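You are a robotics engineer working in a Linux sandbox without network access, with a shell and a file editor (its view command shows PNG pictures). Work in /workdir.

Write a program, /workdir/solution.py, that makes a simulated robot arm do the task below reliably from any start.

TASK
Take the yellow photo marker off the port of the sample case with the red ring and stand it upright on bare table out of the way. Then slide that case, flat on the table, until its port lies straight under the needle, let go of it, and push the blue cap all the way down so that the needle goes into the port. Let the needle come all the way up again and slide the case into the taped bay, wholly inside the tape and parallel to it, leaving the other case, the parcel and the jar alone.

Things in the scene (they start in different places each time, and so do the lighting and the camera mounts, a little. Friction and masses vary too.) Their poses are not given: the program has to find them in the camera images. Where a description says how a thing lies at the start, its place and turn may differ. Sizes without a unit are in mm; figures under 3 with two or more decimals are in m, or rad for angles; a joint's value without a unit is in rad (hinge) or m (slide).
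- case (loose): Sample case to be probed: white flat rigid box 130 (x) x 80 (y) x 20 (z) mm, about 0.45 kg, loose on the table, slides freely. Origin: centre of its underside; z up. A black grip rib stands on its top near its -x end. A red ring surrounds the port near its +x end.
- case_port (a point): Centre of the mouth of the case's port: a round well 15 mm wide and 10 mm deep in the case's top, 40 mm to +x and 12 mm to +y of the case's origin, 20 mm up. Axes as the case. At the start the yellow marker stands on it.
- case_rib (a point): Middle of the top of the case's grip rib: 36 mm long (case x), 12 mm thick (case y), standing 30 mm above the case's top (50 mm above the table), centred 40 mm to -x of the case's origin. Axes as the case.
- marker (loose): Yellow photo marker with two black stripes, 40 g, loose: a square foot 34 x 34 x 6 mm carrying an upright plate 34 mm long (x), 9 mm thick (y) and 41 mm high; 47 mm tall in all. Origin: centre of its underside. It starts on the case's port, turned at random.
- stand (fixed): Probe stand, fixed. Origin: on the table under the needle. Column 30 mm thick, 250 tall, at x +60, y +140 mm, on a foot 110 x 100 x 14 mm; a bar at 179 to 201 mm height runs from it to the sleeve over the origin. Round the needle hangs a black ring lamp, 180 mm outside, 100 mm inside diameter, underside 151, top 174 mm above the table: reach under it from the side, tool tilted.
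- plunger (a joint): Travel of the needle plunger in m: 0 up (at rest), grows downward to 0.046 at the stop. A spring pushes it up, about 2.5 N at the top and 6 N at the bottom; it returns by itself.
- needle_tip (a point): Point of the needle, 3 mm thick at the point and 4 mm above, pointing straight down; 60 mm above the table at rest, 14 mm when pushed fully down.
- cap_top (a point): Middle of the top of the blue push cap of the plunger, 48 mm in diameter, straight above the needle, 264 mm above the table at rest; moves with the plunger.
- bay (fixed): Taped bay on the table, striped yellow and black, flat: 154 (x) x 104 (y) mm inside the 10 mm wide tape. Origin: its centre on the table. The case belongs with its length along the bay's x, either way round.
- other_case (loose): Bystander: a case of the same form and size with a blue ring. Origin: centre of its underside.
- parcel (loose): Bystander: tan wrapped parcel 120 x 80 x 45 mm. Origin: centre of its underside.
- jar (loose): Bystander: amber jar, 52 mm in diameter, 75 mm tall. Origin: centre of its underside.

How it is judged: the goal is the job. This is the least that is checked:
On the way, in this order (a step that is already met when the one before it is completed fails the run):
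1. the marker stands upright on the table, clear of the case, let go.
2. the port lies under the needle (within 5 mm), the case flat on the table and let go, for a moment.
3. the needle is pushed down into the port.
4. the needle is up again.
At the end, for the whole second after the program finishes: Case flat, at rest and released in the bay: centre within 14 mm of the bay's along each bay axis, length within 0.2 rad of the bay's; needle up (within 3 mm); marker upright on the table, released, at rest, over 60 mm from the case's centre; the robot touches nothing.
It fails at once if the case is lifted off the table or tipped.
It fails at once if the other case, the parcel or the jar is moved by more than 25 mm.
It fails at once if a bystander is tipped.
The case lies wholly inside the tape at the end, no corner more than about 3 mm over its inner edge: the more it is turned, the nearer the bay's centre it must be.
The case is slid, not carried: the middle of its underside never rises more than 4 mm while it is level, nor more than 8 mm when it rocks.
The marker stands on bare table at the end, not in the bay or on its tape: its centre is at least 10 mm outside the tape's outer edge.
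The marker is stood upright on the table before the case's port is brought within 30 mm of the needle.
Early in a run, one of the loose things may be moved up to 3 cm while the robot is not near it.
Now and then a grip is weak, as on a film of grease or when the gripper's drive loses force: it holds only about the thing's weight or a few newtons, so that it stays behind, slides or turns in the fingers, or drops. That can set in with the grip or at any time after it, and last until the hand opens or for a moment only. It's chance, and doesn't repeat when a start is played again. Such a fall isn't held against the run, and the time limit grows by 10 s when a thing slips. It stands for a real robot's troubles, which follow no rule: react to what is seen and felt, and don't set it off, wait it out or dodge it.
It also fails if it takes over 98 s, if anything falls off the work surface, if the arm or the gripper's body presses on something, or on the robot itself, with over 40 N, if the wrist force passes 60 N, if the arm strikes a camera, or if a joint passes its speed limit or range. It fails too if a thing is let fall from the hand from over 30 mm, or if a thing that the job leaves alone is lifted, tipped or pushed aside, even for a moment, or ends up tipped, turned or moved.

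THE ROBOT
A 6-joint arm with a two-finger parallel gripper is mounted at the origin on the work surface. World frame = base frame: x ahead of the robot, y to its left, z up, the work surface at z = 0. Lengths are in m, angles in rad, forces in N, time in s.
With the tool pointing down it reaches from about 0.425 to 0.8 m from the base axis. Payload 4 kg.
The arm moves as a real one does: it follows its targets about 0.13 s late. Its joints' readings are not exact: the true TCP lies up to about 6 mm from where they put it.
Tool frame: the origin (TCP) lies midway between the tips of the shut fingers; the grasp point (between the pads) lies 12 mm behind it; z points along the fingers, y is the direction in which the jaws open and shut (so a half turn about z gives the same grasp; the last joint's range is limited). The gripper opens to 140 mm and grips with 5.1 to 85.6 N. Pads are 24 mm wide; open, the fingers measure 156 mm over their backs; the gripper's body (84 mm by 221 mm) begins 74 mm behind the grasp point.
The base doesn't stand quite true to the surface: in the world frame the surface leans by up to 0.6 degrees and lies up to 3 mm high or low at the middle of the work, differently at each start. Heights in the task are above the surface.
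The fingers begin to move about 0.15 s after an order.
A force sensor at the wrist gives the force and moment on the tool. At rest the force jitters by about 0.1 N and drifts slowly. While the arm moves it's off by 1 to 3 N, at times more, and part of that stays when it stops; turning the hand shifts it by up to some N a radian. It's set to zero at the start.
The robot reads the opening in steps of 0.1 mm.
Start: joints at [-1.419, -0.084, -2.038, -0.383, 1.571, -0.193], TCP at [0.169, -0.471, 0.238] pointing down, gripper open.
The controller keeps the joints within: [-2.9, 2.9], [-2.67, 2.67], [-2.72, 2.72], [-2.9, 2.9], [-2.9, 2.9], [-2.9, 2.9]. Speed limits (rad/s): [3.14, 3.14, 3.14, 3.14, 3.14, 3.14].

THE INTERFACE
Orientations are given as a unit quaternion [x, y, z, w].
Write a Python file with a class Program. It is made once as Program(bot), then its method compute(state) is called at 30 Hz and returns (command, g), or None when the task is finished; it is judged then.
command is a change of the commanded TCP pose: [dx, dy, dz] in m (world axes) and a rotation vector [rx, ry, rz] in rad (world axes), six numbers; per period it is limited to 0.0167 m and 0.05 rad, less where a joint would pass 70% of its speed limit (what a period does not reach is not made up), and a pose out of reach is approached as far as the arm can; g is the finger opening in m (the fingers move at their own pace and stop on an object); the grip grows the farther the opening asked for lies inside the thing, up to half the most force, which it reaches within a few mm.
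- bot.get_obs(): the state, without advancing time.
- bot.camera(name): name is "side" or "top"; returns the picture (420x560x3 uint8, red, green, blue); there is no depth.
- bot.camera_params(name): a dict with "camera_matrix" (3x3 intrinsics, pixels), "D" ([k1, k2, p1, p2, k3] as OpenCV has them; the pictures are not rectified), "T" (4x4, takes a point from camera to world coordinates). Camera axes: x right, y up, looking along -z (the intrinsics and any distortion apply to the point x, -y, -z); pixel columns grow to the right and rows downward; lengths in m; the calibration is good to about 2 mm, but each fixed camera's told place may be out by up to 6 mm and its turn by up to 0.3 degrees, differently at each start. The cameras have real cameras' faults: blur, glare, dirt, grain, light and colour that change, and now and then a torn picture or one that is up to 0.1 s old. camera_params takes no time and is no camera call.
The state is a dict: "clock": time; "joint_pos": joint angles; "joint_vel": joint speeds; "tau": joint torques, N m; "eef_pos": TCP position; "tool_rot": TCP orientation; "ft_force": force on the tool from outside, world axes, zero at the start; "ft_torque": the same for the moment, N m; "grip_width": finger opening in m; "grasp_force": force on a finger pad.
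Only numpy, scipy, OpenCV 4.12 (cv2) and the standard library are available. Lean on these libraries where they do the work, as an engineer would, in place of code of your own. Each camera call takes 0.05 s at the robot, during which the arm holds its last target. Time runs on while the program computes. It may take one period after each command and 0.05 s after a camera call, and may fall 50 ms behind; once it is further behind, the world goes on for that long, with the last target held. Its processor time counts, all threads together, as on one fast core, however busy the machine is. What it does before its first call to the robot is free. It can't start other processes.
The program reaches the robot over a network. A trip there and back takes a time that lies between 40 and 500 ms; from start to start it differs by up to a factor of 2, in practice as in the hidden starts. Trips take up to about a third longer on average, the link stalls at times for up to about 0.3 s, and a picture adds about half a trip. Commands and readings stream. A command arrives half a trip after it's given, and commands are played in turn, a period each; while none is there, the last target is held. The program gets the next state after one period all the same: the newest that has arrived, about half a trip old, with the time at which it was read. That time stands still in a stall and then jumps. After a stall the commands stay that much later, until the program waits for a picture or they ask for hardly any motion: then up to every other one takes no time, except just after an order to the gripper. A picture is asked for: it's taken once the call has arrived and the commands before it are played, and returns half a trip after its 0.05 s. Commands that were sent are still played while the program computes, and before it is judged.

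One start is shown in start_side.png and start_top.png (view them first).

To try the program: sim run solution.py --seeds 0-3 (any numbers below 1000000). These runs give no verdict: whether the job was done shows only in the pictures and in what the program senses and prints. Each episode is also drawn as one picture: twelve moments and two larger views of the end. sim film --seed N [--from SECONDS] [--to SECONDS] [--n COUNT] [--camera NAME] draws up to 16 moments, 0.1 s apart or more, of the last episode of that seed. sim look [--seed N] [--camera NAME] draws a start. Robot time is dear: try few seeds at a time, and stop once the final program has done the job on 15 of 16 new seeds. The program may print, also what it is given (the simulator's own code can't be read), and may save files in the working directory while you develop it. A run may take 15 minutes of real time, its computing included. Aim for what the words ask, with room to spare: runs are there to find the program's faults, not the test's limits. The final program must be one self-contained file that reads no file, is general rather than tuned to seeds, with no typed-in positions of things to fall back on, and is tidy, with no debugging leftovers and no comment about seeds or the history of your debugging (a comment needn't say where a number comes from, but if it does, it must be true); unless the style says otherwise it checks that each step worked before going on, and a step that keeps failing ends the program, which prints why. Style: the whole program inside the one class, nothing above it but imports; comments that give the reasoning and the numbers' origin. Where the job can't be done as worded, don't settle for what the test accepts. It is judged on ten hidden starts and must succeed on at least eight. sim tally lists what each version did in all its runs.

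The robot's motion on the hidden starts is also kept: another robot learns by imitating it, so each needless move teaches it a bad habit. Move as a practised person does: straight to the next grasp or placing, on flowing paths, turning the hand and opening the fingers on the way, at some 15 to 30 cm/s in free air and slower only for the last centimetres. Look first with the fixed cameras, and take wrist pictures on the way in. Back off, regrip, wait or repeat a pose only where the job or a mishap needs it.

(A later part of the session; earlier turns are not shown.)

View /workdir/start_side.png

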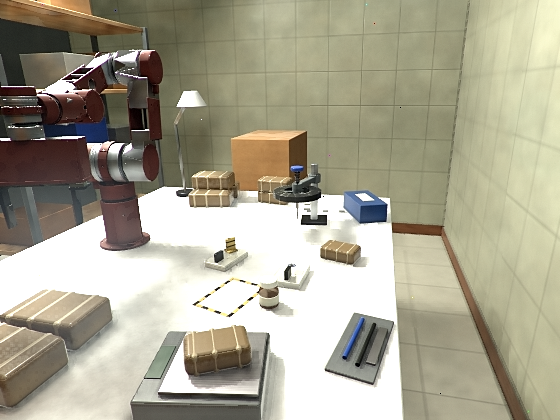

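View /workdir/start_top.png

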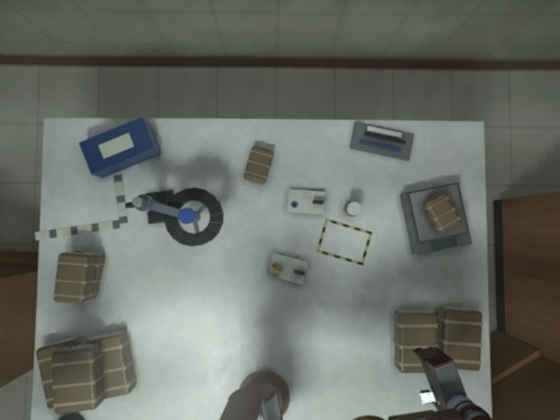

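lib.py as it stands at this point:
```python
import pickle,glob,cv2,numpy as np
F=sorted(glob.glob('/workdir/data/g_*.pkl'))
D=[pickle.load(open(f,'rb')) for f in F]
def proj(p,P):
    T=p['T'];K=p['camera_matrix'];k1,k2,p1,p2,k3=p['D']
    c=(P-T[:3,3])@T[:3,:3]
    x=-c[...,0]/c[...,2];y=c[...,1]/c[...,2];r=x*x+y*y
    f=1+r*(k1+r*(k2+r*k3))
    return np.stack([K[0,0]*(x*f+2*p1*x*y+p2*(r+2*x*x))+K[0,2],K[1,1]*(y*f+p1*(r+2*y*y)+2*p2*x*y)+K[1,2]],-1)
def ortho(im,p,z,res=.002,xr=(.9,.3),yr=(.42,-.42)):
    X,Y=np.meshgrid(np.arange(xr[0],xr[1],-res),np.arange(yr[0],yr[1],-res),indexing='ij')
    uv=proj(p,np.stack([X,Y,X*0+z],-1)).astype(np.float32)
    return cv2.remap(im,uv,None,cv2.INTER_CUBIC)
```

```bash
cd /workdir; cat > solution.py <<'E'
from types import SimpleNamespace

import cv2
import numpy as np
from scipy.interpolate import BSpline
from scipy.optimize import least_squares
from scipy.spatial.transform import Rotation


class Program:
    """Clears the marker, probes the case under the needle and parks it in the bay.

    A thing's pose is (x, y, z, yaw) as the top camera sees it; a case's origin is
    taken under its port. The hand's pose is (x, y, z, yaw, tilt): the tool's x axis
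    heads along yaw, and tilt leans the wrist back from it about the jaws' axis.
    The job is one generator that yields a command per period.
    """

    DT = 1 / 30

    # Sizes from the task.
    CASE_CENTRE = np.array([-0.040, -0.012, 0.0])  # from the port
    CASE_TOP = 0.020
    RIB_THICKNESS = 0.012
    CAP_TOP = 0.264
    STROKE = 0.046
    STROKE_ON_LID = 0.040  # where the needle is stopped if it misses the port

    # Leaning by 32 degrees keeps the hand's body about 2 cm from both the lamp's
    # rim and the jar's lid. The TCP goes 3 mm behind the rib's middle, and so high
    # that the pads' low corner stays 9 mm over the case: arm and table errors summed.
    TILT = 0.56
    RIB_GRIP = np.array([-0.083, -0.012, 0.035])
    MARKER_GRIP = 0.019  # TCP over the marker's underside: deep, but clear of its foot
    HOVER = 0.080  # this far up, the fingers hide nothing from the side camera

    AIR_SPEED = 0.28
    SLIDE_SPEED = 0.16
    ACCELERATION = 0.7
    PRESS = 6.0  # N on the case while it slides, twice the force sensor's error in motion

    # Optics, matched to the pictures: blur in pixels of brightness and of colour.
    BLUR = {"top": (1.0, 2.0), "side": (0.5, 0.8)}
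    # Log colour -> brightness, yellow-blue, red-green. Shadows only affect the first.
    OPPONENTS = np.float32([[1 / 3, 1 / 3, 1 / 3], [0.5, 0.5, -1], [1, -1, 0]])
    BYSTANDERS = ("other_case", "parcel", "jar")

    def __init__(self, bot):
        self.bot = bot
        self.models = self.make_models()
        self.hand_points = self.make_hand_points()
        self.cameras = {name: dict(bot.camera_params(name), shift=np.zeros(2)) for name in self.BLUR}
        self.poses = {}
        self.state = None
        self.steps = self.job()

    def compute(self, state):
        self.state = state
        try:
            return next(self.steps, None)
        except RuntimeError as reason:
            print("Stopped:", reason)
            return None

    # ------------------------------------------------------------------ the job

    def job(self):
        self.opening = self.state["grip_width"]
        self.take_reading_as_target()
        self.survey()
        yield from self.clear_marker()
        yield from self.probe_case()
        yield from self.park_case()
        print("Done.")

    def clear_marker(self):
        """Takes the marker to a free spot and leaves the open hand round it."""
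        grip, thickness = self.choose_marker_grip()
        self.opening = thickness + 0.045
        hover = grip + (0, 0, self.HOVER, 0, 0)
        # Swing round the base, whose neighbourhood is out of reach, and finish
        # turning the hand before it comes near the lamp.
        swing = (self.target + hover) / 2
        swing[:2] *= 1.15 * (np.hypot(*self.target[:2]) + np.hypot(*hover[:2])) / 2 / np.hypot(*swing[:2])
        swing[2:] = self.target[2] - 0.03, *(self.target[3:] + 0.75 * (hover - self.target)[3:])
        near = hover + (0, 0, 0.03, 0, 0)
        near[:2] += 0.25 * (swing - hover)[:2]
        yield from self.follow(self.path([swing, near, hover]))

        for _ in range(4):
            self.recheck_marker()
            self.take_reading_as_target()
            grip, thickness = self.choose_marker_grip()
            self.opening = thickness + 0.045
            yield from self.follow(self.path([grip + (0, 0, 0.05, 0, 0), grip], gentle=True))
            # A light grip is plenty for 40 g, and gives way before forces grow.
            self.opening = thickness - 0.001
            yield self.command(self.target)
            spot = self.choose_marker_spot()
            if (yield from self.wait_for_grip(thickness)) and (yield from self.carry_marker(spot)):
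                return
            print("The marker is not in the hand; looking for it.")
            yield from self.release(thickness + 0.045)
            yield from self.follow(self.path([np.r_[self.target[:2], grip[2] + self.HOVER, self.target[3:]]]))
        raise RuntimeError("the marker could not be moved")

    def carry_marker(self, spot):
        width = self.state["grip_width"]
        lost = lambda: self.state["grasp_force"] == 0 and self.state["grip_width"] < width - 0.0003
        start, marker = self.target.copy(), self.poses["marker"]
        down = np.r_[spot[:2], start[2] - marker[2], spot[3], start[4]]
        top = self.CASE_TOP + 0.014 + down[2]
        via = [np.r_[start[:2], top, start[3:]], np.r_[(start + 0.3 * (down - start))[:2], top, start[3:]],
               np.r_[down[:2], top - 0.008, down[3:]]]
        if not (yield from self.follow(self.path(via + [down + (0, 0, 0.004, 0, 0)], 0.2, gentle=True, last=0.01), lost)):
            return False
        free = self.force()[2]
        yield from self.creep_down(down[2] - 0.008, lambda: lost() or self.force()[2] > free + 2.0)
        if lost():
            return False
        self.poses["marker"] = np.r_[spot[:2], 0.0, marker[3] + down[3] - start[3]]
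        self.opening = width + 0.030
        yield self.command(self.target)
        views = self.look("top")
        self.track_bystanders(views)
        self.find_case(views, 0.04)
        yield from self.release(self.opening)
        return True

    def probe_case(self):
        stand = self.poses["stand"]
        # Any turn will do under the needle: take half of the turn that the bay needs.
        goal = np.r_[stand[:3], (self.poses["case"][3] + self.bay_goal()[3]) / 2]
        yield from self.grip_rib(first=True)
        for _ in range(3):
            yield from self.bring_case(goal, 0.0015)
            held = self.target.copy()
            yield from self.release(0.045)
            travel = yield from self.push_cap(held)
            yield from self.close_on_rib()
            if travel > (self.STROKE + self.STROKE_ON_LID) / 2:
                return
            print(f"The needle stopped after {travel * 1000:.0f} mm, beside the port.")
        raise RuntimeError("the needle does not go into the port")

    def park_case(self):
        yield from self.bring_case(self.bay_goal(), 0.003)
        yield from self.release(0.045)
        yield from self.follow(self.path([self.backed_off(self.target, self.HOVER)]))
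        views = self.look("top", "side")
        self.find_case(views, 0.01)

    def bay_goal(self):
        """The case's pose in the middle of the bay, whichever way round is nearer."""
        x, y, _, yaw = self.poses["bay"]
        yaw = self.nearest_angle(yaw, self.poses["case"][3], np.pi)
        return np.r_[self.place(-self.CASE_CENTRE, (x, y, 0, yaw)), yaw]

    # ------------------------------------------------------------------ the case

    def rib_grip(self, case):
        return np.r_[self.place(self.RIB_GRIP, case), case[3], self.TILT]

    def grip_rib(self, first=False):
        grip = self.rib_grip(self.poses["case"])
        via = [self.backed_off(grip, 0.10), self.backed_off(grip, 0.05), grip]
        if first:
            via = [self.target + (0, 0, 0.05, 0, 0), self.target + (0, 0, 0.09, 0, 0)] + via
        poses = self.path(via, gentle=True)
        yield from self.follow(poses[:len(poses) // 2])
        self.opening = 0.050
        yield from self.follow(poses[len(poses) // 2:])
        yield from self.close_on_rib()
        views = self.look("top")
        self.track_bystanders(views)
        self.find_port(views[0], 0.02)
        self.note_hold()

    def close_on_rib(self):
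        self.opening = 0.0
        if not (yield from self.wait_for_grip(self.RIB_THICKNESS)):
            raise RuntimeError("no rib")

    def note_hold(self):
        """Ties the port, as last seen, to the hand's reading. The jaws have lined the case up with the hand."""
        hand = self.reading()
        self.poses["case"][3] = hand[3]
        self.port_from_hand = self.place(self.poses["case"][:3] - (*hand[:2], 0), (0, 0, 0, -hand[3]))

    def case_in_hand(self):
        hand = self.reading()
        return np.r_[self.place(self.port_from_hand, (*hand[:2], 0, hand[3])), hand[3]]

    def bring_case(self, goal, tolerance):
        for _ in range(6):
            yield from self.slide(goal)
            expected = self.poses["case"] = self.case_in_hand()
            self.find_port(self.look("top")[0], 0.012)
            seen = self.poses["case"]
            print("  seen-expected", ((seen - expected) * 1000).round(1), "seen-goal", ((seen - goal) * 1000).round(1))
            self.note_hold()
            if np.hypot(*(self.poses["case"] - goal)[:2]) < tolerance:
                return
        raise RuntimeError("the case does not get to its place")

    def slide(self, goal):
        """Slides the held case, keeping it lightly pressed on the leaning table."""
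        route = self.plan_slide(self.poses["case"], goal)
        hand = np.array([np.r_[self.place(-self.port_from_hand, p), p[3], self.TILT] for p in route])
        hand[:, 2] = self.target[2]
        hand += np.linspace(1, 0, len(hand))[:, None] * (self.target - hand[0])
        for pose in self.pace(hand, self.SLIDE_SPEED, gentle=True):
            if self.state["grip_width"] < self.RIB_THICKNESS - 0.003:
                return False
            excess = self.force()[2] - self.PRESS
            pose[2] = self.target[2] + np.clip(excess * 0.0003, -0.004, 0.008) * self.DT
            yield self.command(pose)
        yield from self.settle()
        return True

    def push_cap(self, grip):
        """From the rib round the lamp to the cap, down, and back. Returns the plunger's travel."""
        yaw = grip[3]
        needle = (*self.poses["stand"][:2], 0, yaw)
        # The leaning fingertips touch with their low corner, 12 mm from the TCP.
        ahead, rest = 0.012 * np.cos(self.TILT), self.CAP_TOP + 0.012 * np.sin(self.TILT)
        point = lambda x, z: np.r_[self.place((x, 0, z), needle), yaw, self.TILT]
        detour = [self.backed_off(grip, 0.05), point(-0.140, 0.160), point(-0.110, rest + 0.015), point(ahead, rest + 0.040)]
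        poses = self.path(detour + [point(ahead, rest + 0.012)], last=0.05)
        clear = np.argmax(poses[:, 2] > 0.09)
        yield from self.follow(poses[:clear])
        self.opening = 0.0
        yield from self.follow(poses[clear:])

        height = lambda: self.state["eef_pos"][2]
        touching = lambda: self.state["grasp_force"] > 0.3
        free, above = self.force()[2], height()
        while not touching():
            above = height()
            if self.target[2] < rest - 0.030:
                raise RuntimeError("the cap was not felt")
            yield self.command(self.target - (0, 0, 0.05 * self.DT, 0, 0))
        below = height()
        yield from self.follow(self.path([point(ahead, above - self.STROKE_ON_LID)], 0.05, first=0.05, last=0.01))
        yield from self.creep_down(below - self.STROKE - 0.006, lambda: self.force()[2] > free + 11)
        bottom = height()
        self.track_bystanders(self.look("top", "side"))

        poses = self.path([point(ahead, rest)], 0.08, last=0.08)
        poses = np.vstack([poses, self.path(detour[::-1] + [grip], start=poses[-1], first=0.08, gentle=True)])
        left, off = bottom, None
        for pose in poses:
            if off is None:
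                if touching():
                    left = height()
                else:
                    off = height()
            if pose[2] < rest - 0.03 and off is not None:
                self.opening = 0.045
            yield self.command(pose)
        print("  cap", *(round(1000 * (v - bottom), 1) for v in (above, below, left, off)), "zerr", round(1000 * (bottom + self.STROKE - rest), 1))
        return (above + below) / 2 - bottom

    # ------------------------------------------------------------------ motion

    @staticmethod
    def rotation(pose):
        return Rotation.from_euler("ZYX", (pose[3], -pose[4], np.pi))

    @staticmethod
    def backed_off(pose, distance):
        """The pose withdrawn along the fingers."""
        back = distance * np.sin(pose[4])
        return pose + (-back * np.cos(pose[3]), -back * np.sin(pose[3]), distance * np.cos(pose[4]), 0, 0)

    @staticmethod
    def nearest_angle(angle, near, period):
        return angle + period * np.round((near - angle) / period)

    def reading(self):
        yaw, pitch, _ = Rotation.from_quat(self.state["tool_rot"]).as_euler("ZYX")
        return np.r_[self.state["eef_pos"], yaw, -pitch]

    def force(self):
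        return self.state["ft_force"] - self.force_zero

    def take_reading_as_target(self):
        """Commands are changes only, so the target is learnt from the arm at rest in free air."""
        self.target = self.reading()
        self.target_rotation = Rotation.from_quat(self.state["tool_rot"])
        self.force_zero = self.state["ft_force"].copy()

    def command(self, pose):
        rotation = self.rotation(pose)
        change = np.r_[pose[:3] - self.target[:3], (rotation * self.target_rotation.inv()).as_rotvec()]
        self.target, self.target_rotation = np.array(pose), rotation
        return change, self.opening

    @staticmethod
    def spline(points, count):
        degree = min(3, len(points) - 1)
        knots = np.r_[[0] * degree, np.linspace(0, 1, len(points) - degree + 1), [1] * degree]
        return BSpline(knots, np.array(points), degree)(np.linspace(0, 1, count))

    def path(self, via, speed=AIR_SPEED, start=None, **ends):
        """One pose per period along a spline that rounds off the via poses and ends at the last."""
        return self.pace(self.spline([self.target if start is None else start, *via], 120), speed, **ends)

    def pace(self, poses, speed, first=0.0, last=0.0, gentle=False):
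        # A radian counts as 0.2 m, which keeps turns inside the 0.05 rad per period.
        steps = np.diff(poses, axis=0) * (1, 1, 1, 0.2, 0.2)
        ds = np.linalg.norm(steps, axis=1) + 1e-9
        s = np.r_[0, np.cumsum(ds)]
        bend = np.linalg.norm(np.diff(steps / ds[:, None], axis=0), axis=1) / ds[1:]
        limit = np.r_[first, np.minimum(speed, np.sqrt(1.5 * self.ACCELERATION / (bend + 1e-9))), last]
        if gentle:
            limit = np.minimum(limit, 0.025 + 4 * (s[-1] - s))
        # The fastest speed that can be reached from, and braked to, every limit.
        v = np.sqrt((limit ** 2 + 2 * self.ACCELERATION * np.abs(s[:, None] - s)).min(1))
        t = np.r_[0, np.cumsum(2 * ds / (v[1:] + v[:-1]))]
        ticks = np.linspace(0, t[-1], int(np.ceil(t[-1] / self.DT)) + 1)[1:]
        return np.column_stack([np.interp(ticks, t, column) for column in poses.T])

    def follow(self, poses, abort=lambda: False):
        for pose in poses:
            if abort():
                return False
            yield self.command(pose)
        return True

    def creep_down(self, floor, felt):
        """Lowers the hand until something is felt.

        The arm gives about 7 N per mm and news of a touch comes late, so the target
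        goes at most 3 mm ahead of the reading.
        """
        for _ in range(90):
            if felt():
                return True
            lowest = max(floor, self.state["eef_pos"][2] - 0.003)
            drop = np.clip(self.target[2] - lowest, 0, 0.012 * self.DT)
            yield self.command(self.target - (0, 0, drop, 0, 0))
        return False

    def wait_until(self, done, seconds):
        end = self.state["clock"] + seconds
        while not done() and self.state["clock"] < end:
            yield self.command(self.target)
        return done()

    def settle(self):
        start = self.state["clock"]
        yield from self.wait_until(lambda: self.state["clock"] > start + 0.15 and np.abs(self.state["joint_vel"]).max() < 0.01, 0.8)

    def wait_for_grip(self, thickness):
        def closed():
            if self.state["grasp_force"] == 0:
                self.force_zero = self.state["ft_force"].copy()
            return self.state["grip_width"] < thickness + 0.0015 and self.state["grasp_force"] > 0
        return (yield from self.wait_until(closed, 1.2))

    def release(self, opening):
        wide = min(self.state["grip_width"] + 0.008, opening - 0.002)
        self.opening = opening
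        if not (yield from self.wait_until(lambda: self.state["grip_width"] > wide, 2.0)):
            raise RuntimeError("the fingers do not open")

    # ------------------------------------------------------------------ planning

    # The hand in the tool frame, in mm, as measured in the pictures: of the body's
    # 84 mm, 52 are a housing and the rest a narrow bracket on its -x side.
    HAND = (((-26, 26), (-111, 111), (-200, -86)), ((-58, -26), (-15, 15), (-145, -100)), ((-36, 36), (-36, 36), (-300, -200)))

    def make_hand_points(self):
        points = []
        for box in self.HAND:
            ticks = [np.linspace(a, b, int((b - a) / 22) + 2) for a, b in box]
            grid = np.stack(np.meshgrid(*ticks), -1).reshape(-1, 3)
            points.append(grid[sum(np.isin(grid[:, k], box[k]) for k in range(3)) >= 1] / 1000)
        return np.vstack(points)

    def solids(self, *names):
        """Things as upright boxes with rounded corners: pose, centre, half sizes, corner radius."""
        case = [((-40, -12, 10), (65, 40, 10), 0), ((-80, -12, 25), (18, 6, 25), 0)]
        shapes = {"case": case, "other_case": case, "parcel": [((0, 0, 22), (60, 40, 23), 0)],
                  "jar": [((0, 0, 37), (26, 26, 38), 26)], "marker": [((0, 0, 23), (17, 17, 24), 0)],
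                  "bay": [((0, 0, 0), (87, 62, 20), 0)],
                  "stand": [((0, 0, 162), (92, 92, 12), 92), ((0, 0, 220), (24, 24, 44), 24),
                            ((60, 140, 125), (25, 25, 125), 25), ((60, 140, 7), (55, 50, 7), 0)]}
        return [(self.poses[name], np.divide(c, 1000), np.divide(h, 1000), r / 1000) for name in names for c, h, r in shapes[name]]

    def distances(self, points, solids):
        """Signed distance of each point from each solid, the solids along the first axis."""
        out = []
        for pose, centre, half, radius in solids:
            local = self.place(points - pose[:3], (0, 0, 0, -pose[3]))
            x, y, z = np.moveaxis(np.abs(local - centre) - half + (radius, radius, 0), -1, 0)
            flat = np.hypot(np.maximum(x, 0), np.maximum(y, 0)) + np.minimum(np.maximum(x, y), 0) - radius
            out.append(np.where(z > 0, np.hypot(np.maximum(flat, 0), z), flat))
        return np.array(out)

    def hand_clearance(self, pose, solids):
        return self.distances(self.rotation(pose).apply(self.hand_points) + pose[:3], solids).min()

    def choose_marker_grip(self):
        """The hand's pose on the marker, and the width between the jaws there.

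        Straight down on the plate's faces is best. Next to the lamp the wide body may
        not fit so; then it leans away, or is askew (the jaws turn the marker), or
        takes the plate by its edges.
        """
        marker, stand = self.poses["marker"], self.solids("stand")
        options = []
        for quarter, thickness in ((0, 0.009), (1, 0.034)):
            for askew in (0, -0.15, 0.15) if quarter else (0, -0.2, 0.2, -0.4, 0.4):
                # Within the half turn from the start's heading to the rib's, no turn is wasted.
                yaw = self.nearest_angle(marker[3] + quarter * np.pi / 2, self.poses["case"][3] - 1.3, np.pi) + askew
                for tilt in (0, 0.3, -0.3):
                    grip = np.r_[marker[:2], marker[2] + self.MARKER_GRIP + 0.012 * abs(np.sin(tilt)), yaw, tilt]
                    options.append((0.012 * quarter + 0.03 * abs(askew) + 0.015 * abs(tilt), grip, thickness))
        best = (np.inf,)
        for cost, grip, thickness in sorted(options, key=lambda option: option[0]):
            if cost < best[0]:
                room = min(self.hand_clearance(grip + (0, 0, up, 0, 0), stand) for up in (0, 0.04))
                best = min(best, (cost + max(0, 0.035 - room), room, grip, thickness), key=lambda option: option[0])
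        if best[1] < 0.010:
            raise RuntimeError("no room for the hand at the marker")
        return best[2:]

    def choose_marker_spot(self):
        """The nearest place for the marker that is out of everything's way, with the hand's yaw there."""
        marker, case, bay = self.poses["marker"], self.poses["case"], self.bay_goal()
        needle = np.r_[self.poses["stand"][:3], (case[3] + bay[3]) / 2]
        x, y = np.meshgrid(np.arange(-0.3, 0.3, 0.012), np.arange(-0.3, 0.3, 0.012))
        spots = np.c_[x.ravel() + marker[0], y.ravel() + marker[1], np.zeros(x.size)]
        radius = np.linalg.norm(spots, axis=1)
        spots = spots[(radius > 0.43) & (radius < 0.75)]
        body = self.solids("case")[0][1:]
        lanes = [(p, *body) for a, b in ((case, needle), (needle, bay)) for p in self.plan_slide(a, b, ())[::8]]
        things = self.solids("stand", "bay", *self.BYSTANDERS)
        spots = spots[self.distances(spots, lanes + things).min(0) > 0.058]
        rib = self.backed_off(self.rib_grip(case), 0.05)
        way = np.linalg.norm(spots - marker[:3], axis=1) + np.linalg.norm(spots - rib[:3], axis=1)
        in_the_way = self.solids(*self.BYSTANDERS) + self.solids("case")[1:]
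        stand = self.solids("stand")
        # The hand must also leave the top camera's sight of the port and the rib free.
        sights = [(case, np.array([a, b, 0]), np.array([0.01, 0.01, 0.3]), 0.01) for a, b in ((0, 0), (-0.08, -0.012))]
        start = self.target
        for spot in spots[np.argsort(way)]:
            if self.distances(np.linspace(marker[:3], spot, 12)[2:] * (1, 1, 0) + (0, 0, 0.025), in_the_way).min() < 0.04:
                continue
            turn = np.clip((case[3] - start[3]) / 2, -0.7, 0.7)
            for yaw in (start[3] + turn, start[3]):
                end = np.r_[spot[:2], start[2], yaw, start[4]]
                if (self.hand_clearance(end, stand + sights) > 0.025
                        and all(self.hand_clearance(p, stand) > min(0.025, self.hand_clearance(start, stand) - 0.003) for p in np.linspace(start, end, 5)[1:-1])):
                    return np.r_[spot, yaw]
        raise RuntimeError("no free place for the marker")

    def plan_slide(self, start, goal, also=("marker",)):
        """The case's poses along the least bent curve that keeps it 25 mm from everything, where there is room."""
        solids = self.solids("stand", *self.BYSTANDERS, *also)
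        corners = self.CASE_CENTRE + np.array([(65, 40, 0), (-65, 40, 0), (-65, -40, 0), (65, -40, 0)]) / 1000
        outline = np.vstack([np.linspace(corners[k - 1], corners[k], 8, endpoint=False) for k in range(4)])
        straight = np.linspace(start, goal, 4)
        blend = self.spline(np.eye(4), 25)

        def control(bend):
            points = straight.copy()
            points[1:3, [0, 1, 3]] += bend.reshape(2, 3) * (1, 1, 8)
            return points

        def room(bend):
            route = blend @ control(bend)
            points = self.place(outline, route.T[:, :, None])
            return self.distances(points, solids).min(2)

        direct = room(np.zeros(6))
        # Near its ends the route cannot have more room than the ends themselves.
        along = np.linspace(0, np.hypot(*(goal - start)[:2]), 25)
        wanted = np.minimum(0.025, np.minimum(direct[:, :1] + 0.25 * along, direct[:, -1:] + 0.25 * along[::-1]))
        bend = np.zeros(6)
        if (direct < wanted - 0.002).any():
            cost = lambda b: np.r_[b, 8 * np.maximum(wanted - room(b), 0).ravel()]
            side = np.r_[self.place((goal - start)[:3], (0, 0, 0, np.pi / 2))[:2], 0] / along[-1]
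            guesses = [np.r_[a * side, b * side] for a in (-0.1, 0, 0.1) for b in (-0.1, 0, 0.1)]
            bend = least_squares(cost, min(guesses, key=lambda b: np.square(cost(b)).sum()), x_scale=0.03, max_nfev=12, ftol=0.01).x
            if room(bend)[:, 1:-1].min() < min(0.003, direct[:, [0, -1]].min()):
                raise RuntimeError("no free way for the case")
        return self.spline(control(bend), 81)

    # ------------------------------------------------------------------ finding things

    def look(self, *cameras):
        """Fresh views, with whatever the hand covers in them left out."""
        images = [self.bot.camera(name) for name in cameras]
        self.state = self.bot.get_obs()
        half = self.state["grip_width"] * 500
        fingers = [((-12, 12), (side * half, side * (half + 8)), (-90, 0)) for side in (-1, 1)]
        rotation = Rotation.from_quat(self.state["tool_rot"])
        hand = [rotation.apply(self.block(*box, None)[0]) + self.state["eef_pos"] for box in (*self.HAND, *fingers)]
        views = [self.view(name, image, hand) for name, image in zip(cameras, images)]
        if "stand" in self.poses:
            views = [self.without(v, "stand") if v.camera == "top" else v for v in views]
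        return views

    def survey(self):
        """Finds everything, searching all the table that the arm can work on."""
        for _ in range(3):
            self.poses = {}
            missing = self.search_table(*self.look("top", "side"))
            if not missing:
                return
        raise RuntimeError(f"cannot find the {missing}")

    def search_table(self, top, side):
        poses = self.poses
        middle, span = np.array([0.62, 0.0, 0.0, 0.0]), (0.30, 0.42)
        turns = lambda count, period: np.arange(count) * period / count
        anywhere = lambda name, yaws=(0,), view=top: self.scan(name, [view], middle, span, 0.005, yaws)[0]
        scores = {}

        # Round parts are found first, as they need no search over the turn.
        pose, _ = self.refine("lamp", [top], anywhere("lamp"))
        pose, _ = self.scan("stand", [top], pose, 0.002, 0.002, turns(20, 2 * np.pi))
        poses["stand"], scores["stand"] = self.refine("stand", [top], pose, 0.12)
        top = self.without(top, "stand")
        poses["bay"], scores["bay"] = self.refine("bay", [top], anywhere("bay", turns(15, np.pi), top), 0.08)
        poses["parcel"], scores["parcel"] = self.refine("parcel", [top], anywhere("parcel", turns(4, np.pi), top), 0.35)
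        self.register(side, "bay", 8)

        # The plate's turn shows far better from the side.
        pose = anywhere("marker", (0,), top) + (0, 0, self.CASE_TOP, 0)
        pose, _ = self.scan("marker", [top, side], pose, 0.012, 0.002, turns(12, np.pi))
        poses["marker"], scores["marker"] = self.refine("marker", [top, side], pose, 0.2)

        # The case to probe is the one whose port is under the marker.
        views = [self.without(top, "marker"), self.without(side, "marker")]
        pose, _ = self.scan("case", views[:1], poses["marker"] * (1, 1, 0, 0), 0.006, 0.003, turns(24, 2 * np.pi) - np.pi / 2)
        poses["case"], scores["case"] = self.refine("case", views, pose, 0.1)
        top = self.without(top, "case", "marker", "bay", "parcel")
        pose, _ = self.scan("other_case", [top], anywhere("blue_port", (0,), top), 0.006, 0.003, turns(20, 2 * np.pi))
        poses["other_case"], scores["other_case"] = self.refine("other_case", [top, side], pose, 0.12)

        # From above the jar is white on white. From the side its size changes with
        # distance, so the table is searched in three strips.
        pose, _ = max((self.scan("jar", [side], middle + (0, y, 0, 0), (span[0], span[1] / 3), 0.004)
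                       for y in np.array([-2, 0, 2]) * span[1] / 3), key=lambda found: found[1])
        poses["jar"], scores["jar"] = self.refine("jar", [top, side], pose)
        self.register(side, "marker", 3)
        self.scores = scores
        return next((name for name, score in scores.items() if score < 0.35), None)

    def recheck_marker(self):
        """The marker may have been moved since the survey; from over it, only the side camera sees it."""
        views = self.look("side")
        old = self.poses["marker"]
        pose, _ = self.scan("marker", views, old, 0.04, 0.002, (-0.3, 0, 0.3))
        pose, score = self.refine("marker", views, pose, 0.15)
        print("  marker moved", ((pose - old) * 1000).round(1), round(score, 2))
        if score > 0.45 and np.hypot(*(pose - old)[:2]) > 0.006:
            self.poses["marker"] = pose
            self.poses["case"][:2] += (pose - old)[:2]

    def track_bystanders(self, views):
        for name in self.BYSTANDERS:
            old = self.poses[name]
            pose, score = self.scan(name, views, old, 0.036, 0.003)
            if score > 0.4 and np.hypot(*(pose - old)[:2]) > 0.005:
                pose, score = self.refine(name, views, pose, 0.0 if name == "jar" else 0.15)
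                print("  moved", name, ((pose - old) * 1000).round(1), round(score, 2), round(self.scores[name], 2))
                if score > 0.85 * self.scores[name]:
                    self.poses[name] = pose

    def find_case(self, views, reach):
        old = self.poses["case"]
        pose, _ = self.scan("case", views, old, reach, 0.003, np.linspace(-0.3, 0.3, 5))
        pose, score = self.refine("case", views, pose, 0.06)
        print("  case", ((pose - old) * 1000).round(1), round(score, 2))
        if score > 0.45:
            self.poses["case"] = pose

    def find_port(self, top, reach):
        old = self.poses["case"]
        pose, _ = self.scan("port", [top], old, reach, 0.001)
        pose, score = self.scan("port", [top], pose, 0.002, 0.0002)
        print("  port", ((pose - old) * 1000).round(1), round(score, 2))
        if score > 0.45:
            self.poses["case"] = pose

    # ------------------------------------------------------------------ matching models to pictures

    @staticmethod
    def block(x, y, z, colour):
        return np.array([(a, b, c) for a in x for b in y for c in z]) / 1000, colour

    @staticmethod
    def drum(centre, radius, z, colour):
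        angles = np.linspace(0, 2 * np.pi, 16, endpoint=False)
        rim = np.c_[np.cos(angles), np.sin(angles)] * radius + centre
        return np.vstack([np.c_[rim, np.full(16, h)] for h in z]) / 1000, colour

    def make_models(self):
        """Each thing as convex parts in drawing order, and the weights of the three colour channels.

        Sizes are in mm, from the task or else from the pictures, as are the colours,
        which are relative to the table's.
        """
        block, drum = self.block, self.drum
        black, grey, white = (0.2, 0.2, 0.2), (0.65, 0.65, 0.65), (1.05, 1.05, 1.05)
        red, blue, yellow = (0.7, 0.3, 0.3), (0.3, 0.42, 0.9), (0.95, 0.82, 0.25)
        amber, tape = (0.36, 0.22, 0.16), (0.65, 0.6, 0.3)

        def port(ring):
            return [drum((0, 0), 11.5, [20], ring), drum((0, 0), 7.5, [20], (0.27, 0.27, 0.27))]

        def case(ring):
            shade = block((-110, 30), (-57, 33), [0], (0.8, 0.8, 0.8))
            return [shade, block((-105, 25), (-52, 28), (0, 20), grey), block((-105, 25), (-52, 28), [20], white),
                    *port(ring), block((-98, -62), (-18, -6), (20, 50), black)]

        def beam(yaw, length, half, z, colour):
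            points, _ = block((0, length), (-half, half), z, colour)
            return self.place(points, (0, 0, 0, yaw)), colour

        levels = (6, 17, 21, 33, 37, 47)
        marker = [block((-17, 17), (-17, 17), (0, 6), yellow)]
        marker += [block((-17, 17), (-4.5, 4.5), levels[k:k + 2], black if k % 2 else yellow) for k in range(5)]
        rims = np.stack([drum((0, 0), r, (151, 174), None)[0].reshape(2, 16, 3) for r in (50.5, 91.5)])
        lamp = [(rims[:, :, [k - 1, k]].reshape(-1, 3), (0.28, 0.28, 0.28)) for k in range(16)]
        bar = np.arctan2(140, 60)
        cap = [drum((0, 0), 24, (254, 264), (0.35, 0.5, 1.0))]
        stand = [block((5, 115), (90, 190), (0, 14), (0.3, 0.3, 0.33)), drum((60, 140), 15, (14, 179), grey),
                 drum((0, 0), 2, (60, 105), grey), drum((0, 0), 4, (105, 170), grey),
                 *(beam(bar + turn, 50, 5, (166, 174), (0.5, 0.5, 0.5)) for turn in (2.094, -2.094)), *lamp,
                 drum((0, 0), 16, (170, 205), (0.5, 0.5, 0.5)), beam(bar, 152, 14, (179, 201), (0.66, 0.7, 0.72)),
                 drum((60, 140), 24, (175, 205), grey), drum((60, 140), 15, (205, 250), white), *cap]
        bay = [block((-87, 87), y, [0], tape) for y in ((-62, -52), (52, 62))]
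        bay += [block(x, (-52, 52), [0], tape) for x in ((-87, -77), (77, 87))]
        jar = [drum((0, 0), 26, (0, 8), amber), drum((0, 0), 26, (8, 35), grey), drum((0, 0), 26, (35, 50), amber),
               drum((0, 0), 22, (59, 75), grey), drum((0, 0), 22, [75], white)]
        return {"case": (case(red), (1, 1, 2)), "other_case": (case(blue), (1, 1, 1)),
                "port": (port(red), (1, 1, 4)), "blue_port": (port(blue), (1, 3, 1)),
                "marker": (marker, (1, 2, 1)), "lamp": (lamp, (1, 0, 0)), "stand": (stand, (1, 1, 1)),
                "cap": (cap, (0.3, 3, 1)), "bay": (bay, (1, 2, 1)), "jar": (jar, (1, 1.5, 1.5)),
                "parcel": ([block((-60, 60), (-40, 40), (0, 45), (0.62, 0.53, 0.42))], (1, 3, 3))}

    @staticmethod
    def place(points, pose):
        """Points of a thing's frame in the world."""
        x, y, z = np.moveaxis(np.asarray(points, float), -1, 0)
        c, s = np.cos(pose[3]), np.sin(pose[3])
        return np.stack([c * x - s * y + pose[0], s * x + c * y + pose[1], z + pose[2]], -1)

    def project(self, camera, points):
        """Pixels of world points. Written out because cv2.projectPoints also works out a Jacobian, too slow here."""
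        lens = self.cameras[camera]
        x, y, z = np.moveaxis((points - lens["T"][:3, 3]) @ lens["T"][:3, :3], -1, 0)
        x, y = -x / z, y / z
        k1, k2, p1, p2, k3 = lens["D"]
        r = x * x + y * y
        gain = 1 + r * (k1 + r * (k2 + r * k3)) + 2 * (p1 * y + p2 * x)
        matrix = lens["camera_matrix"]
        return np.stack([x * gain + p2 * r, y * gain + p1 * r], -1) * np.diag(matrix)[:2] + matrix[:2, 2] + lens["shift"]

    def opponents(self, rgb):
        return cv2.transform(cv2.log(rgb.astype(np.float32) + 15), self.OPPONENTS)

    @staticmethod
    def detail(colours, seen):
        """Colours less their local mean, which removes lighting, flicker and soft shadows."""
        weight = cv2.merge([seen] * 3)
        mean = cv2.GaussianBlur(colours * weight, (19, 19), 4) / (cv2.GaussianBlur(weight, (19, 19), 4) + 1e-3)
        return (colours - mean) * weight

    def view(self, camera, image, hidden):
        whole = SimpleNamespace(camera=camera, colours=self.opponents(image), seen=np.ones(image.shape[:2], np.float32))
        return self.masked(whole, hidden, 5)

    def without(self, view, *names):
        return self.masked(view, [self.place(points, self.poses[name]) for name in names for points, _ in self.models[name][0]], 3)

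    def masked(self, view, solids, spread):
        """The view without what these convex solids cover, widened for blur and error."""
        cover = np.zeros(view.seen.shape, np.uint8)
        for points in solids:
            if ((points - self.cameras[view.camera]["T"][:3, 3]) @ self.cameras[view.camera]["T"][:3, 2]).max() < -0.1:
                outline = np.rint(self.project(view.camera, points).clip(-2000, 2000) * 16).astype(np.int32)
                cv2.fillConvexPoly(cover, cv2.convexHull(outline), 1, cv2.LINE_8, 4)
        cover = cv2.dilate(cover, cv2.getStructuringElement(cv2.MORPH_ELLIPSE, (spread, spread)))
        return SimpleNamespace(camera=view.camera, colours=view.colours, seen=view.seen * (1 - cover))

    def draw(self, camera, name, pose):
        """The model as the camera would show it on a plain table: detail, weight of each pixel, top left pixel."""
        parts, channels = self.models[name]
        pixels = self.project(camera, self.place(np.vstack([points for points, _ in parts]), pose))
        corner = np.floor(pixels.min(0)).astype(int) - 6
        size = np.ceil(pixels.max(0)).astype(int) + 7 - corner
        # Drawn four times as fine, with four fractional bits.
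        canvas = np.zeros((4 * size[1], 4 * size[0], 4), np.uint8)
        fine = np.rint(((pixels - corner + 0.5) * 4 - 0.5) * 16).astype(np.int32)
        for (points, colour), outline in zip(parts, np.split(fine, np.cumsum([len(p) for p, _ in parts]))):
            cv2.fillConvexPoly(canvas, cv2.convexHull(outline), (*(150 * c for c in colour), 150), cv2.LINE_8, 4)
        small = cv2.resize(canvas, tuple(size), interpolation=cv2.INTER_AREA).astype(np.float32)
        sharp, soft = self.BLUR[camera]
        colours = self.opponents(cv2.GaussianBlur(small[..., :3] + (150 - small[..., 3:]), (0, 0), sharp))
        colours[..., 1:] = cv2.GaussianBlur(colours, (0, 0), soft)[..., 1:]
        weight = np.minimum(cv2.GaussianBlur(small[..., 3], (0, 0), 2) / 30, 1)
        return (colours - cv2.GaussianBlur(colours, (19, 19), 4)) * np.float32(channels), weight, corner

    def correlate(self, view, name, poses, shifts, slack=False):
        """Normalised correlation of the model at each pose with the view, at each shift in pixels."""
        drawings = [self.draw(view.camera, name, pose) for pose in poses]
        low = np.floor(shifts.min((0, 1))).astype(int) - 3
        high = np.ceil(shifts.max((0, 1))).astype(int) + 3
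        first = np.min([corner for _, _, corner in drawings], 0)
        last = np.max([corner + weight.shape[::-1] for _, weight, corner in drawings], 0)
        crop = lambda a: cv2.warpAffine(a, np.c_[np.eye(2), -(first + low)], tuple(last - first + high - low), flags=cv2.INTER_NEAREST)
        seen = crop(view.seen)
        image = self.detail(crop(view.colours), seen) * np.float32(self.models[name][1])
        energy = np.einsum("ijk,ijk->ij", image, image)
        shifts = np.float32(shifts - low)
        scores = []
        for model, weight, corner in drawings:
            (x, y), (w, h) = corner - first, high - low + weight.shape[::-1]
            slide = lambda a, b: cv2.matchTemplate(a[y:y + h, x:x + w], b, cv2.TM_CCORR)
            power = np.einsum("ijk,ijk->ij", model, model) * weight
            # The floors keep blank table and mostly hidden places from scoring well.
            score = slide(image, model * weight[..., None]) / np.sqrt(
                (slide(energy, weight) + 0.02 * power.sum()) * np.maximum(slide(seen, power), 0.3 * power.sum()))
            if slack:
                score = cv2.dilate(score, np.ones((3, 3)))
            scores.append(cv2.remap(score, shifts, None, cv2.INTER_CUBIC))
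        return np.array(scores)

    def scan(self, name, views, pose, reach, step, turns=(0,)):
        """The best pose on a grid round the given one, and its score.

        The first view sets the place; a second gets a pixel of slack, as the cameras disagree by that much.
        """
        ticks = [np.arange(-round(r / step), round(r / step) + 1) * step for r in np.broadcast_to(reach, 2)]
        moves = np.stack(np.meshgrid(*ticks, [0]), -1)[:, :, 0]
        middle = self.place(np.vstack([points for points, _ in self.models[name][0]]).mean(0), pose)
        poses = [pose + (0, 0, 0, turn) for turn in turns]
        scores = np.mean([self.correlate(view, name, poses, self.project(view.camera, middle + moves) - self.project(view.camera, middle), k > 0)
                          for k, view in enumerate(views)], 0)
        k, i, j = np.unravel_index(scores.argmax(), scores.shape)
        turn = turns[k]
        if 0 < k < len(turns) - 1:
            before, peak, after = scores[k - 1:k + 2].max((1, 2))
            turn += (turns[1] - turns[0]) * (after - before) / (4 * peak - 2 * before - 2 * after + 1e-9)
        return pose + (*moves[i, j], turn), float(scores[k, i, j])

    def refine(self, name, views, pose, turn=0.0):
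        for reach, step, t in ((0.010, 0.001, turn), (0.003, 0.00025, turn / 2)):
            pose, score = self.scan(name, views, pose, reach, step, (-t, 0, t) if t else (0,))
        return pose, score

    def register(self, view, name, reach):
        """Shifts a camera's calibration so that it sees this thing where the top camera does."""
        ticks = np.arange(-reach, reach + 0.05, 0.1)
        shifts = np.stack(np.meshgrid(ticks, ticks), -1)
        scores = self.correlate(view, name, [self.poses[name]], shifts)[0]
        self.cameras[view.camera]["shift"] += shifts[np.unravel_index(scores.argmax(), scores.shape)]
E
cat > t2.py <<'E'
from lib import *
from solution import Program
import time,sys
cv2.setNumThreads(1)
np.set_printoptions(precision=1,suppress=True,linewidth=250)
class Bot:
    def __init__(s,d,k=0): s.d=d;s.k=k
    def camera_params(s,n): return s.d[n+'_p']
    def camera(s,n): return s.d[n][s.k]
    def get_obs(s): return s.d['st']
if __name__=='__main__':
  out=[];res=[]
  for n,d in enumerate(D):
    V=Program(Bot(d));V.state=d['st'];t0=time.process_time();V.survey();t=time.process_time()-t0;P=V.poses
    W=Program(Bot(d,1));W.state=d['st'];W.survey()
    top=V.view('top',d['top'][0],[]);side=V.view('side',d['side'][0],[])
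    cap=V.refine('cap',[top],P['stand'])[0];lamp=V.refine('lamp',[top],P['stand'])[0]
    ms,sc=V.refine('marker',[side],P['marker'],.15)
    print(n,'%.2fs'%t,' '.join('%s %.2f'%(k[:4],v) for k,v in V.scores.items()),'cap',(cap-P['stand'])[:2]*1e3,'lamp',(lamp-P['stand'])[:2]*1e3,'m-port',(P['marker']-P['case'])[:2]*1e3,'rep',np.array([np.abs(P[k]-W.poses[k])[:2].max() for k in P])*1e3,'ms',(ms-P['marker'])*[1e3,1e3,0,57],'%.2f'%sc)
    res.append(P)
    im=cv2.resize(d['top'][0][130:290,130:400,::-1],None,fx=1.5,fy=1.5,interpolation=cv2.INTER_CUBIC)
    for k in P:
        for v,_ in (V.models[k][0] if k!='stand' else V.models[k][0][-4:]):
            uv=(V.project('top',V.place(v,P[k]))-(130,130)+.5)*1.5-.5
            cv2.polylines(im,[cv2.convexHull((uv*16).astype(np.int32))],True,(0,0,255),1,8,4)
    out.append(im)
  pickle.dump(res,open('data/res2.pkl','wb'))
  cv2.imwrite('pics/o.png',np.vstack([np.hstack(out[i:i+4]) for i in range(0,36,4)]))
E
python3 t2.py
```

View /workdir/pics/o.png

```text
0 1.49s stan 0.76 bay 0.68 parc 0.46 mark 0.71 case 0.73 othe 0.74 jar 0.60 cap [ 0.  -2.8] lamp [-1.   0.3] m-port [1.  1.2] rep [0.  0.5 0.3 0.3 4.2 0.  0. ] ms [ 0.  -0.3  0.  -4.3] 0.65
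1 1.00s stan 0.84 bay 0.68 parc 0.76 mark 0.76 case 0.71 othe 0.77 jar 0.80 cap [ 0.2 -1. ] lamp [0.2 0. ] m-port [-2.8 -0.8] rep [0.  0.  0.3 0.  0.  0.  0. ] ms [ 0.2 -0.8  0.  -0.5] 0.67
2 1.17s stan 0.66 bay 0.74 parc 0.66 mark 0.70 case 0.77 othe 0.85 jar 0.79 cap [ 0.5 -1.3] lamp [0.2 0. ] m-port [ 3.  -1.2] rep [0.  0.2 0.3 1.7 0.7 4.  0.3] ms [ -0.5   0.5   0.  -12.8] 0.72
3 1.12s stan 0.84 bay 0.69 parc 0.62 mark 0.78 case 0.73 othe 0.81 jar 0.68 cap [-1.8  0.5] lamp [ 0.  -0.3] m-port [ 3.8 -1.8] rep [0. 0. 0. 0. 0. 0. 0.] ms [-0.5 -0.5  0.   4.8] 0.68
4 1.08s stan 0.83 bay 0.75 parc 0.64 mark 0.76 case 0.67 othe 0.71 jar 0.70 cap [ 0.  -0.5] lamp [-0.2  0. ] m-port [ 1.  -0.5] rep [0.2 0.  0.3 2.  3.  0.  0. ] ms [-0.5  0.   0.  -4.4] 0.66
5 1.10s stan 0.83 bay 0.73 parc 0.74 mark 0.81 case 0.71 othe 0.82 jar 0.76 cap [-0.8  0.3] lamp [-0.8  0.3] m-port [0.8 2.3] rep [0.  0.  0.3 2.  0.3 0.  0. ] ms [0.  0.  0.  0.6] 0.75
6 1.00s stan 0.62 bay 0.73 parc 0.73 mark 0.72 case 0.71 othe 0.76 jar 0.78 cap [-0.2  0.8] lamp [-0.2  0. ] m-port [-0.2  0.8] rep [0.2 0.2 0.7 2.5 1.8 0.  1.5] ms [ 0.5 -1.3  0.   0.5] 0.62
7 0.97s stan 0.78 bay 0.68 parc 0.68 mark 0.71 case 0.70 othe 0.75 jar 0.71 cap [ 0.  -3.8] lamp [ 0.2 -0.3] m-port [0.  0.8] rep [0.  0.  0.5 0.8 0.3 0.8 0. ] ms [-0.8  1.8  0.   9.2] 0.62
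8 1.23s stan 0.84 bay 0.73 parc 0.70 mark 0.76 case 0.72 othe 0.80 jar 0.78 cap [ 0. -1.] lamp [-1.  -0.2] m-port [-3.  -5.5] rep [0.  0.2 0.2 2.  0.2 0.  0. ] ms [ 0.2  0.3  0.  -4.3] 0.69
9 1.33s stan 0.71 bay 0.72 parc 0.67 mark 0.73 case 0.72 othe 0.81 jar 0.69 cap [ 1.8 -2. ] lamp [0.5 0. ] m-port [ 4.  -0.5] rep [0.  0.2 1.8 2.8 1.3 0.5 1.8] ms [ 0.  -1.3  0.   3. ] 0.65
10 1.00s stan 0.63 bay 0.60 parc 0.59 mark 0.68 case 0.74 othe 0.48 jar 0.72 cap [ 1.8 -1.5] lamp [0. 0.] m-port [ 2.5 -1.3] rep [0.  0.  0.  0.5 0.5 0.  0. ] ms [-0.2 -0.5  0.  -4.3] 0.57
11 1.23s stan 0.86 bay 0.70 parc 0.75 mark 0.72 case 0.73 othe 0.37 jar 0.78 cap [ 0.5 -1.8] lamp [-0.5 -0.5] m-port [ 0.2 -2.3] rep [0.  0.  0.5 0.  0.8 0.8 0.8] ms [-0.2  0.5  0.  -1. ] 0.65
12 1.12s stan 0.84 bay 0.73 parc 0.70 mark 0.71 case 0.72 othe 0.74 jar 0.77 cap [-1.5  0. ] lamp [0.2 0.3] m-port [5. 2.] rep [0.  0.  0.  0.3 0.5 0.3 0. ] ms [-0.5 -1.5  0.   3.2] 0.62
13 1.01s stan 0.66 bay 0.74 parc 0.67 mark 0.81 case 0.79 othe 0.88 jar 0.75 cap [ 0.  -1.3] lamp [-0.5 -0.3] m-port [0.5 0.8] rep [0.3 0.2 0.5 0.8 0.8 0.  0. ] ms [-0.2  0.5  0.   0. ] 0.72
14 1.05s stan 0.80 bay 0.67 parc 0.75 mark 0.75 case 0.75 othe 0.79 jar 0.77 cap [-2.8  2.7] lamp [-1.2  0.3] m-port [ 2.5 -1.5] rep [0.  0.5 0.  0.3 1.  4.  0. ] ms [ 0.  -0.3  0.  -0.6] 0.66
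15 1.09s stan 0.81 bay 0.73 parc 0.75 mark 0.81 case 0.72 othe 0.81 jar 0.77 cap [-1.2 -1.5] lamp [-1.   0.5] m-port [ 3.5 -1.3] rep [0.  0.  0.3 0.  0.  0.  0. ] ms [ 0.2 -1.3  0.  -0.3] 0.79
16 1.12s stan 0.80 bay 0.72 parc 0.63 mark 0.73 case 0.70 othe 0.70 jar 0.66 cap [-0.2 -3.5] lamp [ 0.5 -0.3] m-port [4.5 0.8] rep [0. 0. 0. 0. 0. 0. 0.] ms [-0.2  0.5  0.  -1.3] 0.58
17 1.44s stan 0.83 bay 0.71 parc 0.69 mark 0.71 case 0.77 othe 0.76 jar 0.77 cap [-1.2  1.8] lamp [-0.2  0. ] m-port [2. 0.] rep [0.  0.  0.8 0.5 1.  0.  1.2] ms [ 0.2 -1.   0.  -0.5] 0.61
18 1.40s stan 0.82 bay 0.71 parc 0.67 mark 0.77 case 0.77 othe 0.43 jar 0.71 cap [-1.2 -0.5] lamp [-1.2  0.8] m-port [ 3. -1.] rep [0. 0. 0. 0. 0. 0. 0.] ms [ 0.2 -0.3  0.  -1.1] 0.69
19 1.05s stan 0.63 bay 0.76 parc 0.71 mark 0.77 case 0.73 othe 0.77 jar 0.79 cap [-0.5  0.5] lamp [0.  0.2] m-port [ 1.2 -0.5] rep [0.2 0.  0.  0.  0.  0.  0. ] ms [-0.5  1.5  0.  -1.6] 0.63
20 1.15s stan 0.86 bay 0.69 parc 0.70 mark 0.75 case 0.73 othe 0.80 jar 0.79 cap [-0.5 -0.3] lamp [-0.2 -0.5] m-port [-1.2 -1.3] rep [0.2 0.  0.7 1.3 1.  2.  0. ] ms [ 0.2 -0.5  0.  -0.1] 0.68
21 1.08s stan 0.83 bay 0.76 parc 0.69 mark 0.69 case 0.73 othe 0.81 jar 0.71 cap [0.2 0. ] lamp [-0.2  0. ] m-port [-2.  -1.5] rep [0.  0.  0.3 0.  3.3 0.  0. ] ms [ 0.5 -1.8  0.  -0.1] 0.66
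22 1.03s stan 0.82 bay 0.73 parc 0.75 mark 0.75 case 0.81 othe 0.79 jar 0.78 cap [ 1.8 -1.5] lamp [0.5 0.3] m-port [5. 1.] rep [0.3 0.2 0.2 1.5 0.5 0.3 0.3] ms [ 0.   0.3  0.  -4.1] 0.62
23 1.09s stan 0.61 bay 0.72 parc 0.65 mark 0.74 case 0.72 othe 0.73 jar 0.80 cap [-0.5  1. ] lamp [0.2 0.5] m-port [-1.8 -0.5] rep [0.2 0.3 0.  0.3 0.3 0.2 0.3] ms [-0.2 -1.   0.   6.3] 0.67
24 1.00s stan 0.64 bay 0.70 parc 0.67 mark 0.70 case 0.78 othe 0.39 jar 0.66 cap [ 0.5 -2.8] lamp [0.2 0.3] m-port [ 4.8 -0.8] rep [0.  0.  0.  0.5 0.5 0.  0. ] ms [ 0.  -1.   0.   4.3] 0.77
25 1.07s stan 0.81 bay 0.55 parc 0.58 mark 0.81 case 0.66 othe 0.76 jar 0.76 cap [ 0.  -0.3] lamp [-0.2  0.3] m-port [3.7 0.5] rep [0.  0.  1.  1.3 0.7 0.  0.5] ms [-0.5 -0.5  0.  -0.9] 0.79
26 1.05s stan 0.84 bay 0.64 parc 0.69 mark 0.76 case 0.78 othe 0.79 jar 0.76 cap [ 0.8 -2.8] lamp [ 0.  -0.5] m-port [-0.8  0. ] rep [0.  0.  0.8 0.  0.5 0.  0. ] ms [ 0.2 -0.8  0.   1.6] 0.69
27 1.02s stan 0.63 bay 0.72 parc 0.66 mark 0.71 case 0.69 othe 0.75 jar 0.73 cap [ 0.  -0.5] lamp [-0.5  0. ] m-port [-1.5  0.3] rep [0. 0. 0. 0. 0. 0. 0.] ms [0.5 0.3 0.  0.4] 0.62
Traceback (most recent call last):
  File "/workdir/t2.py", line 14, in <module>
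    V=Program(Bot(d));V.state=d['st'];t0=time.process_time();V.survey();t=time.process_time()-t0;P=V.poses
                                                             ~~~~~~~~^^
  File "/workdir/solution.py", line 514, in survey
    raise RuntimeError(f"cannot find the {missing}")
RuntimeError: cannot find the other_case
```

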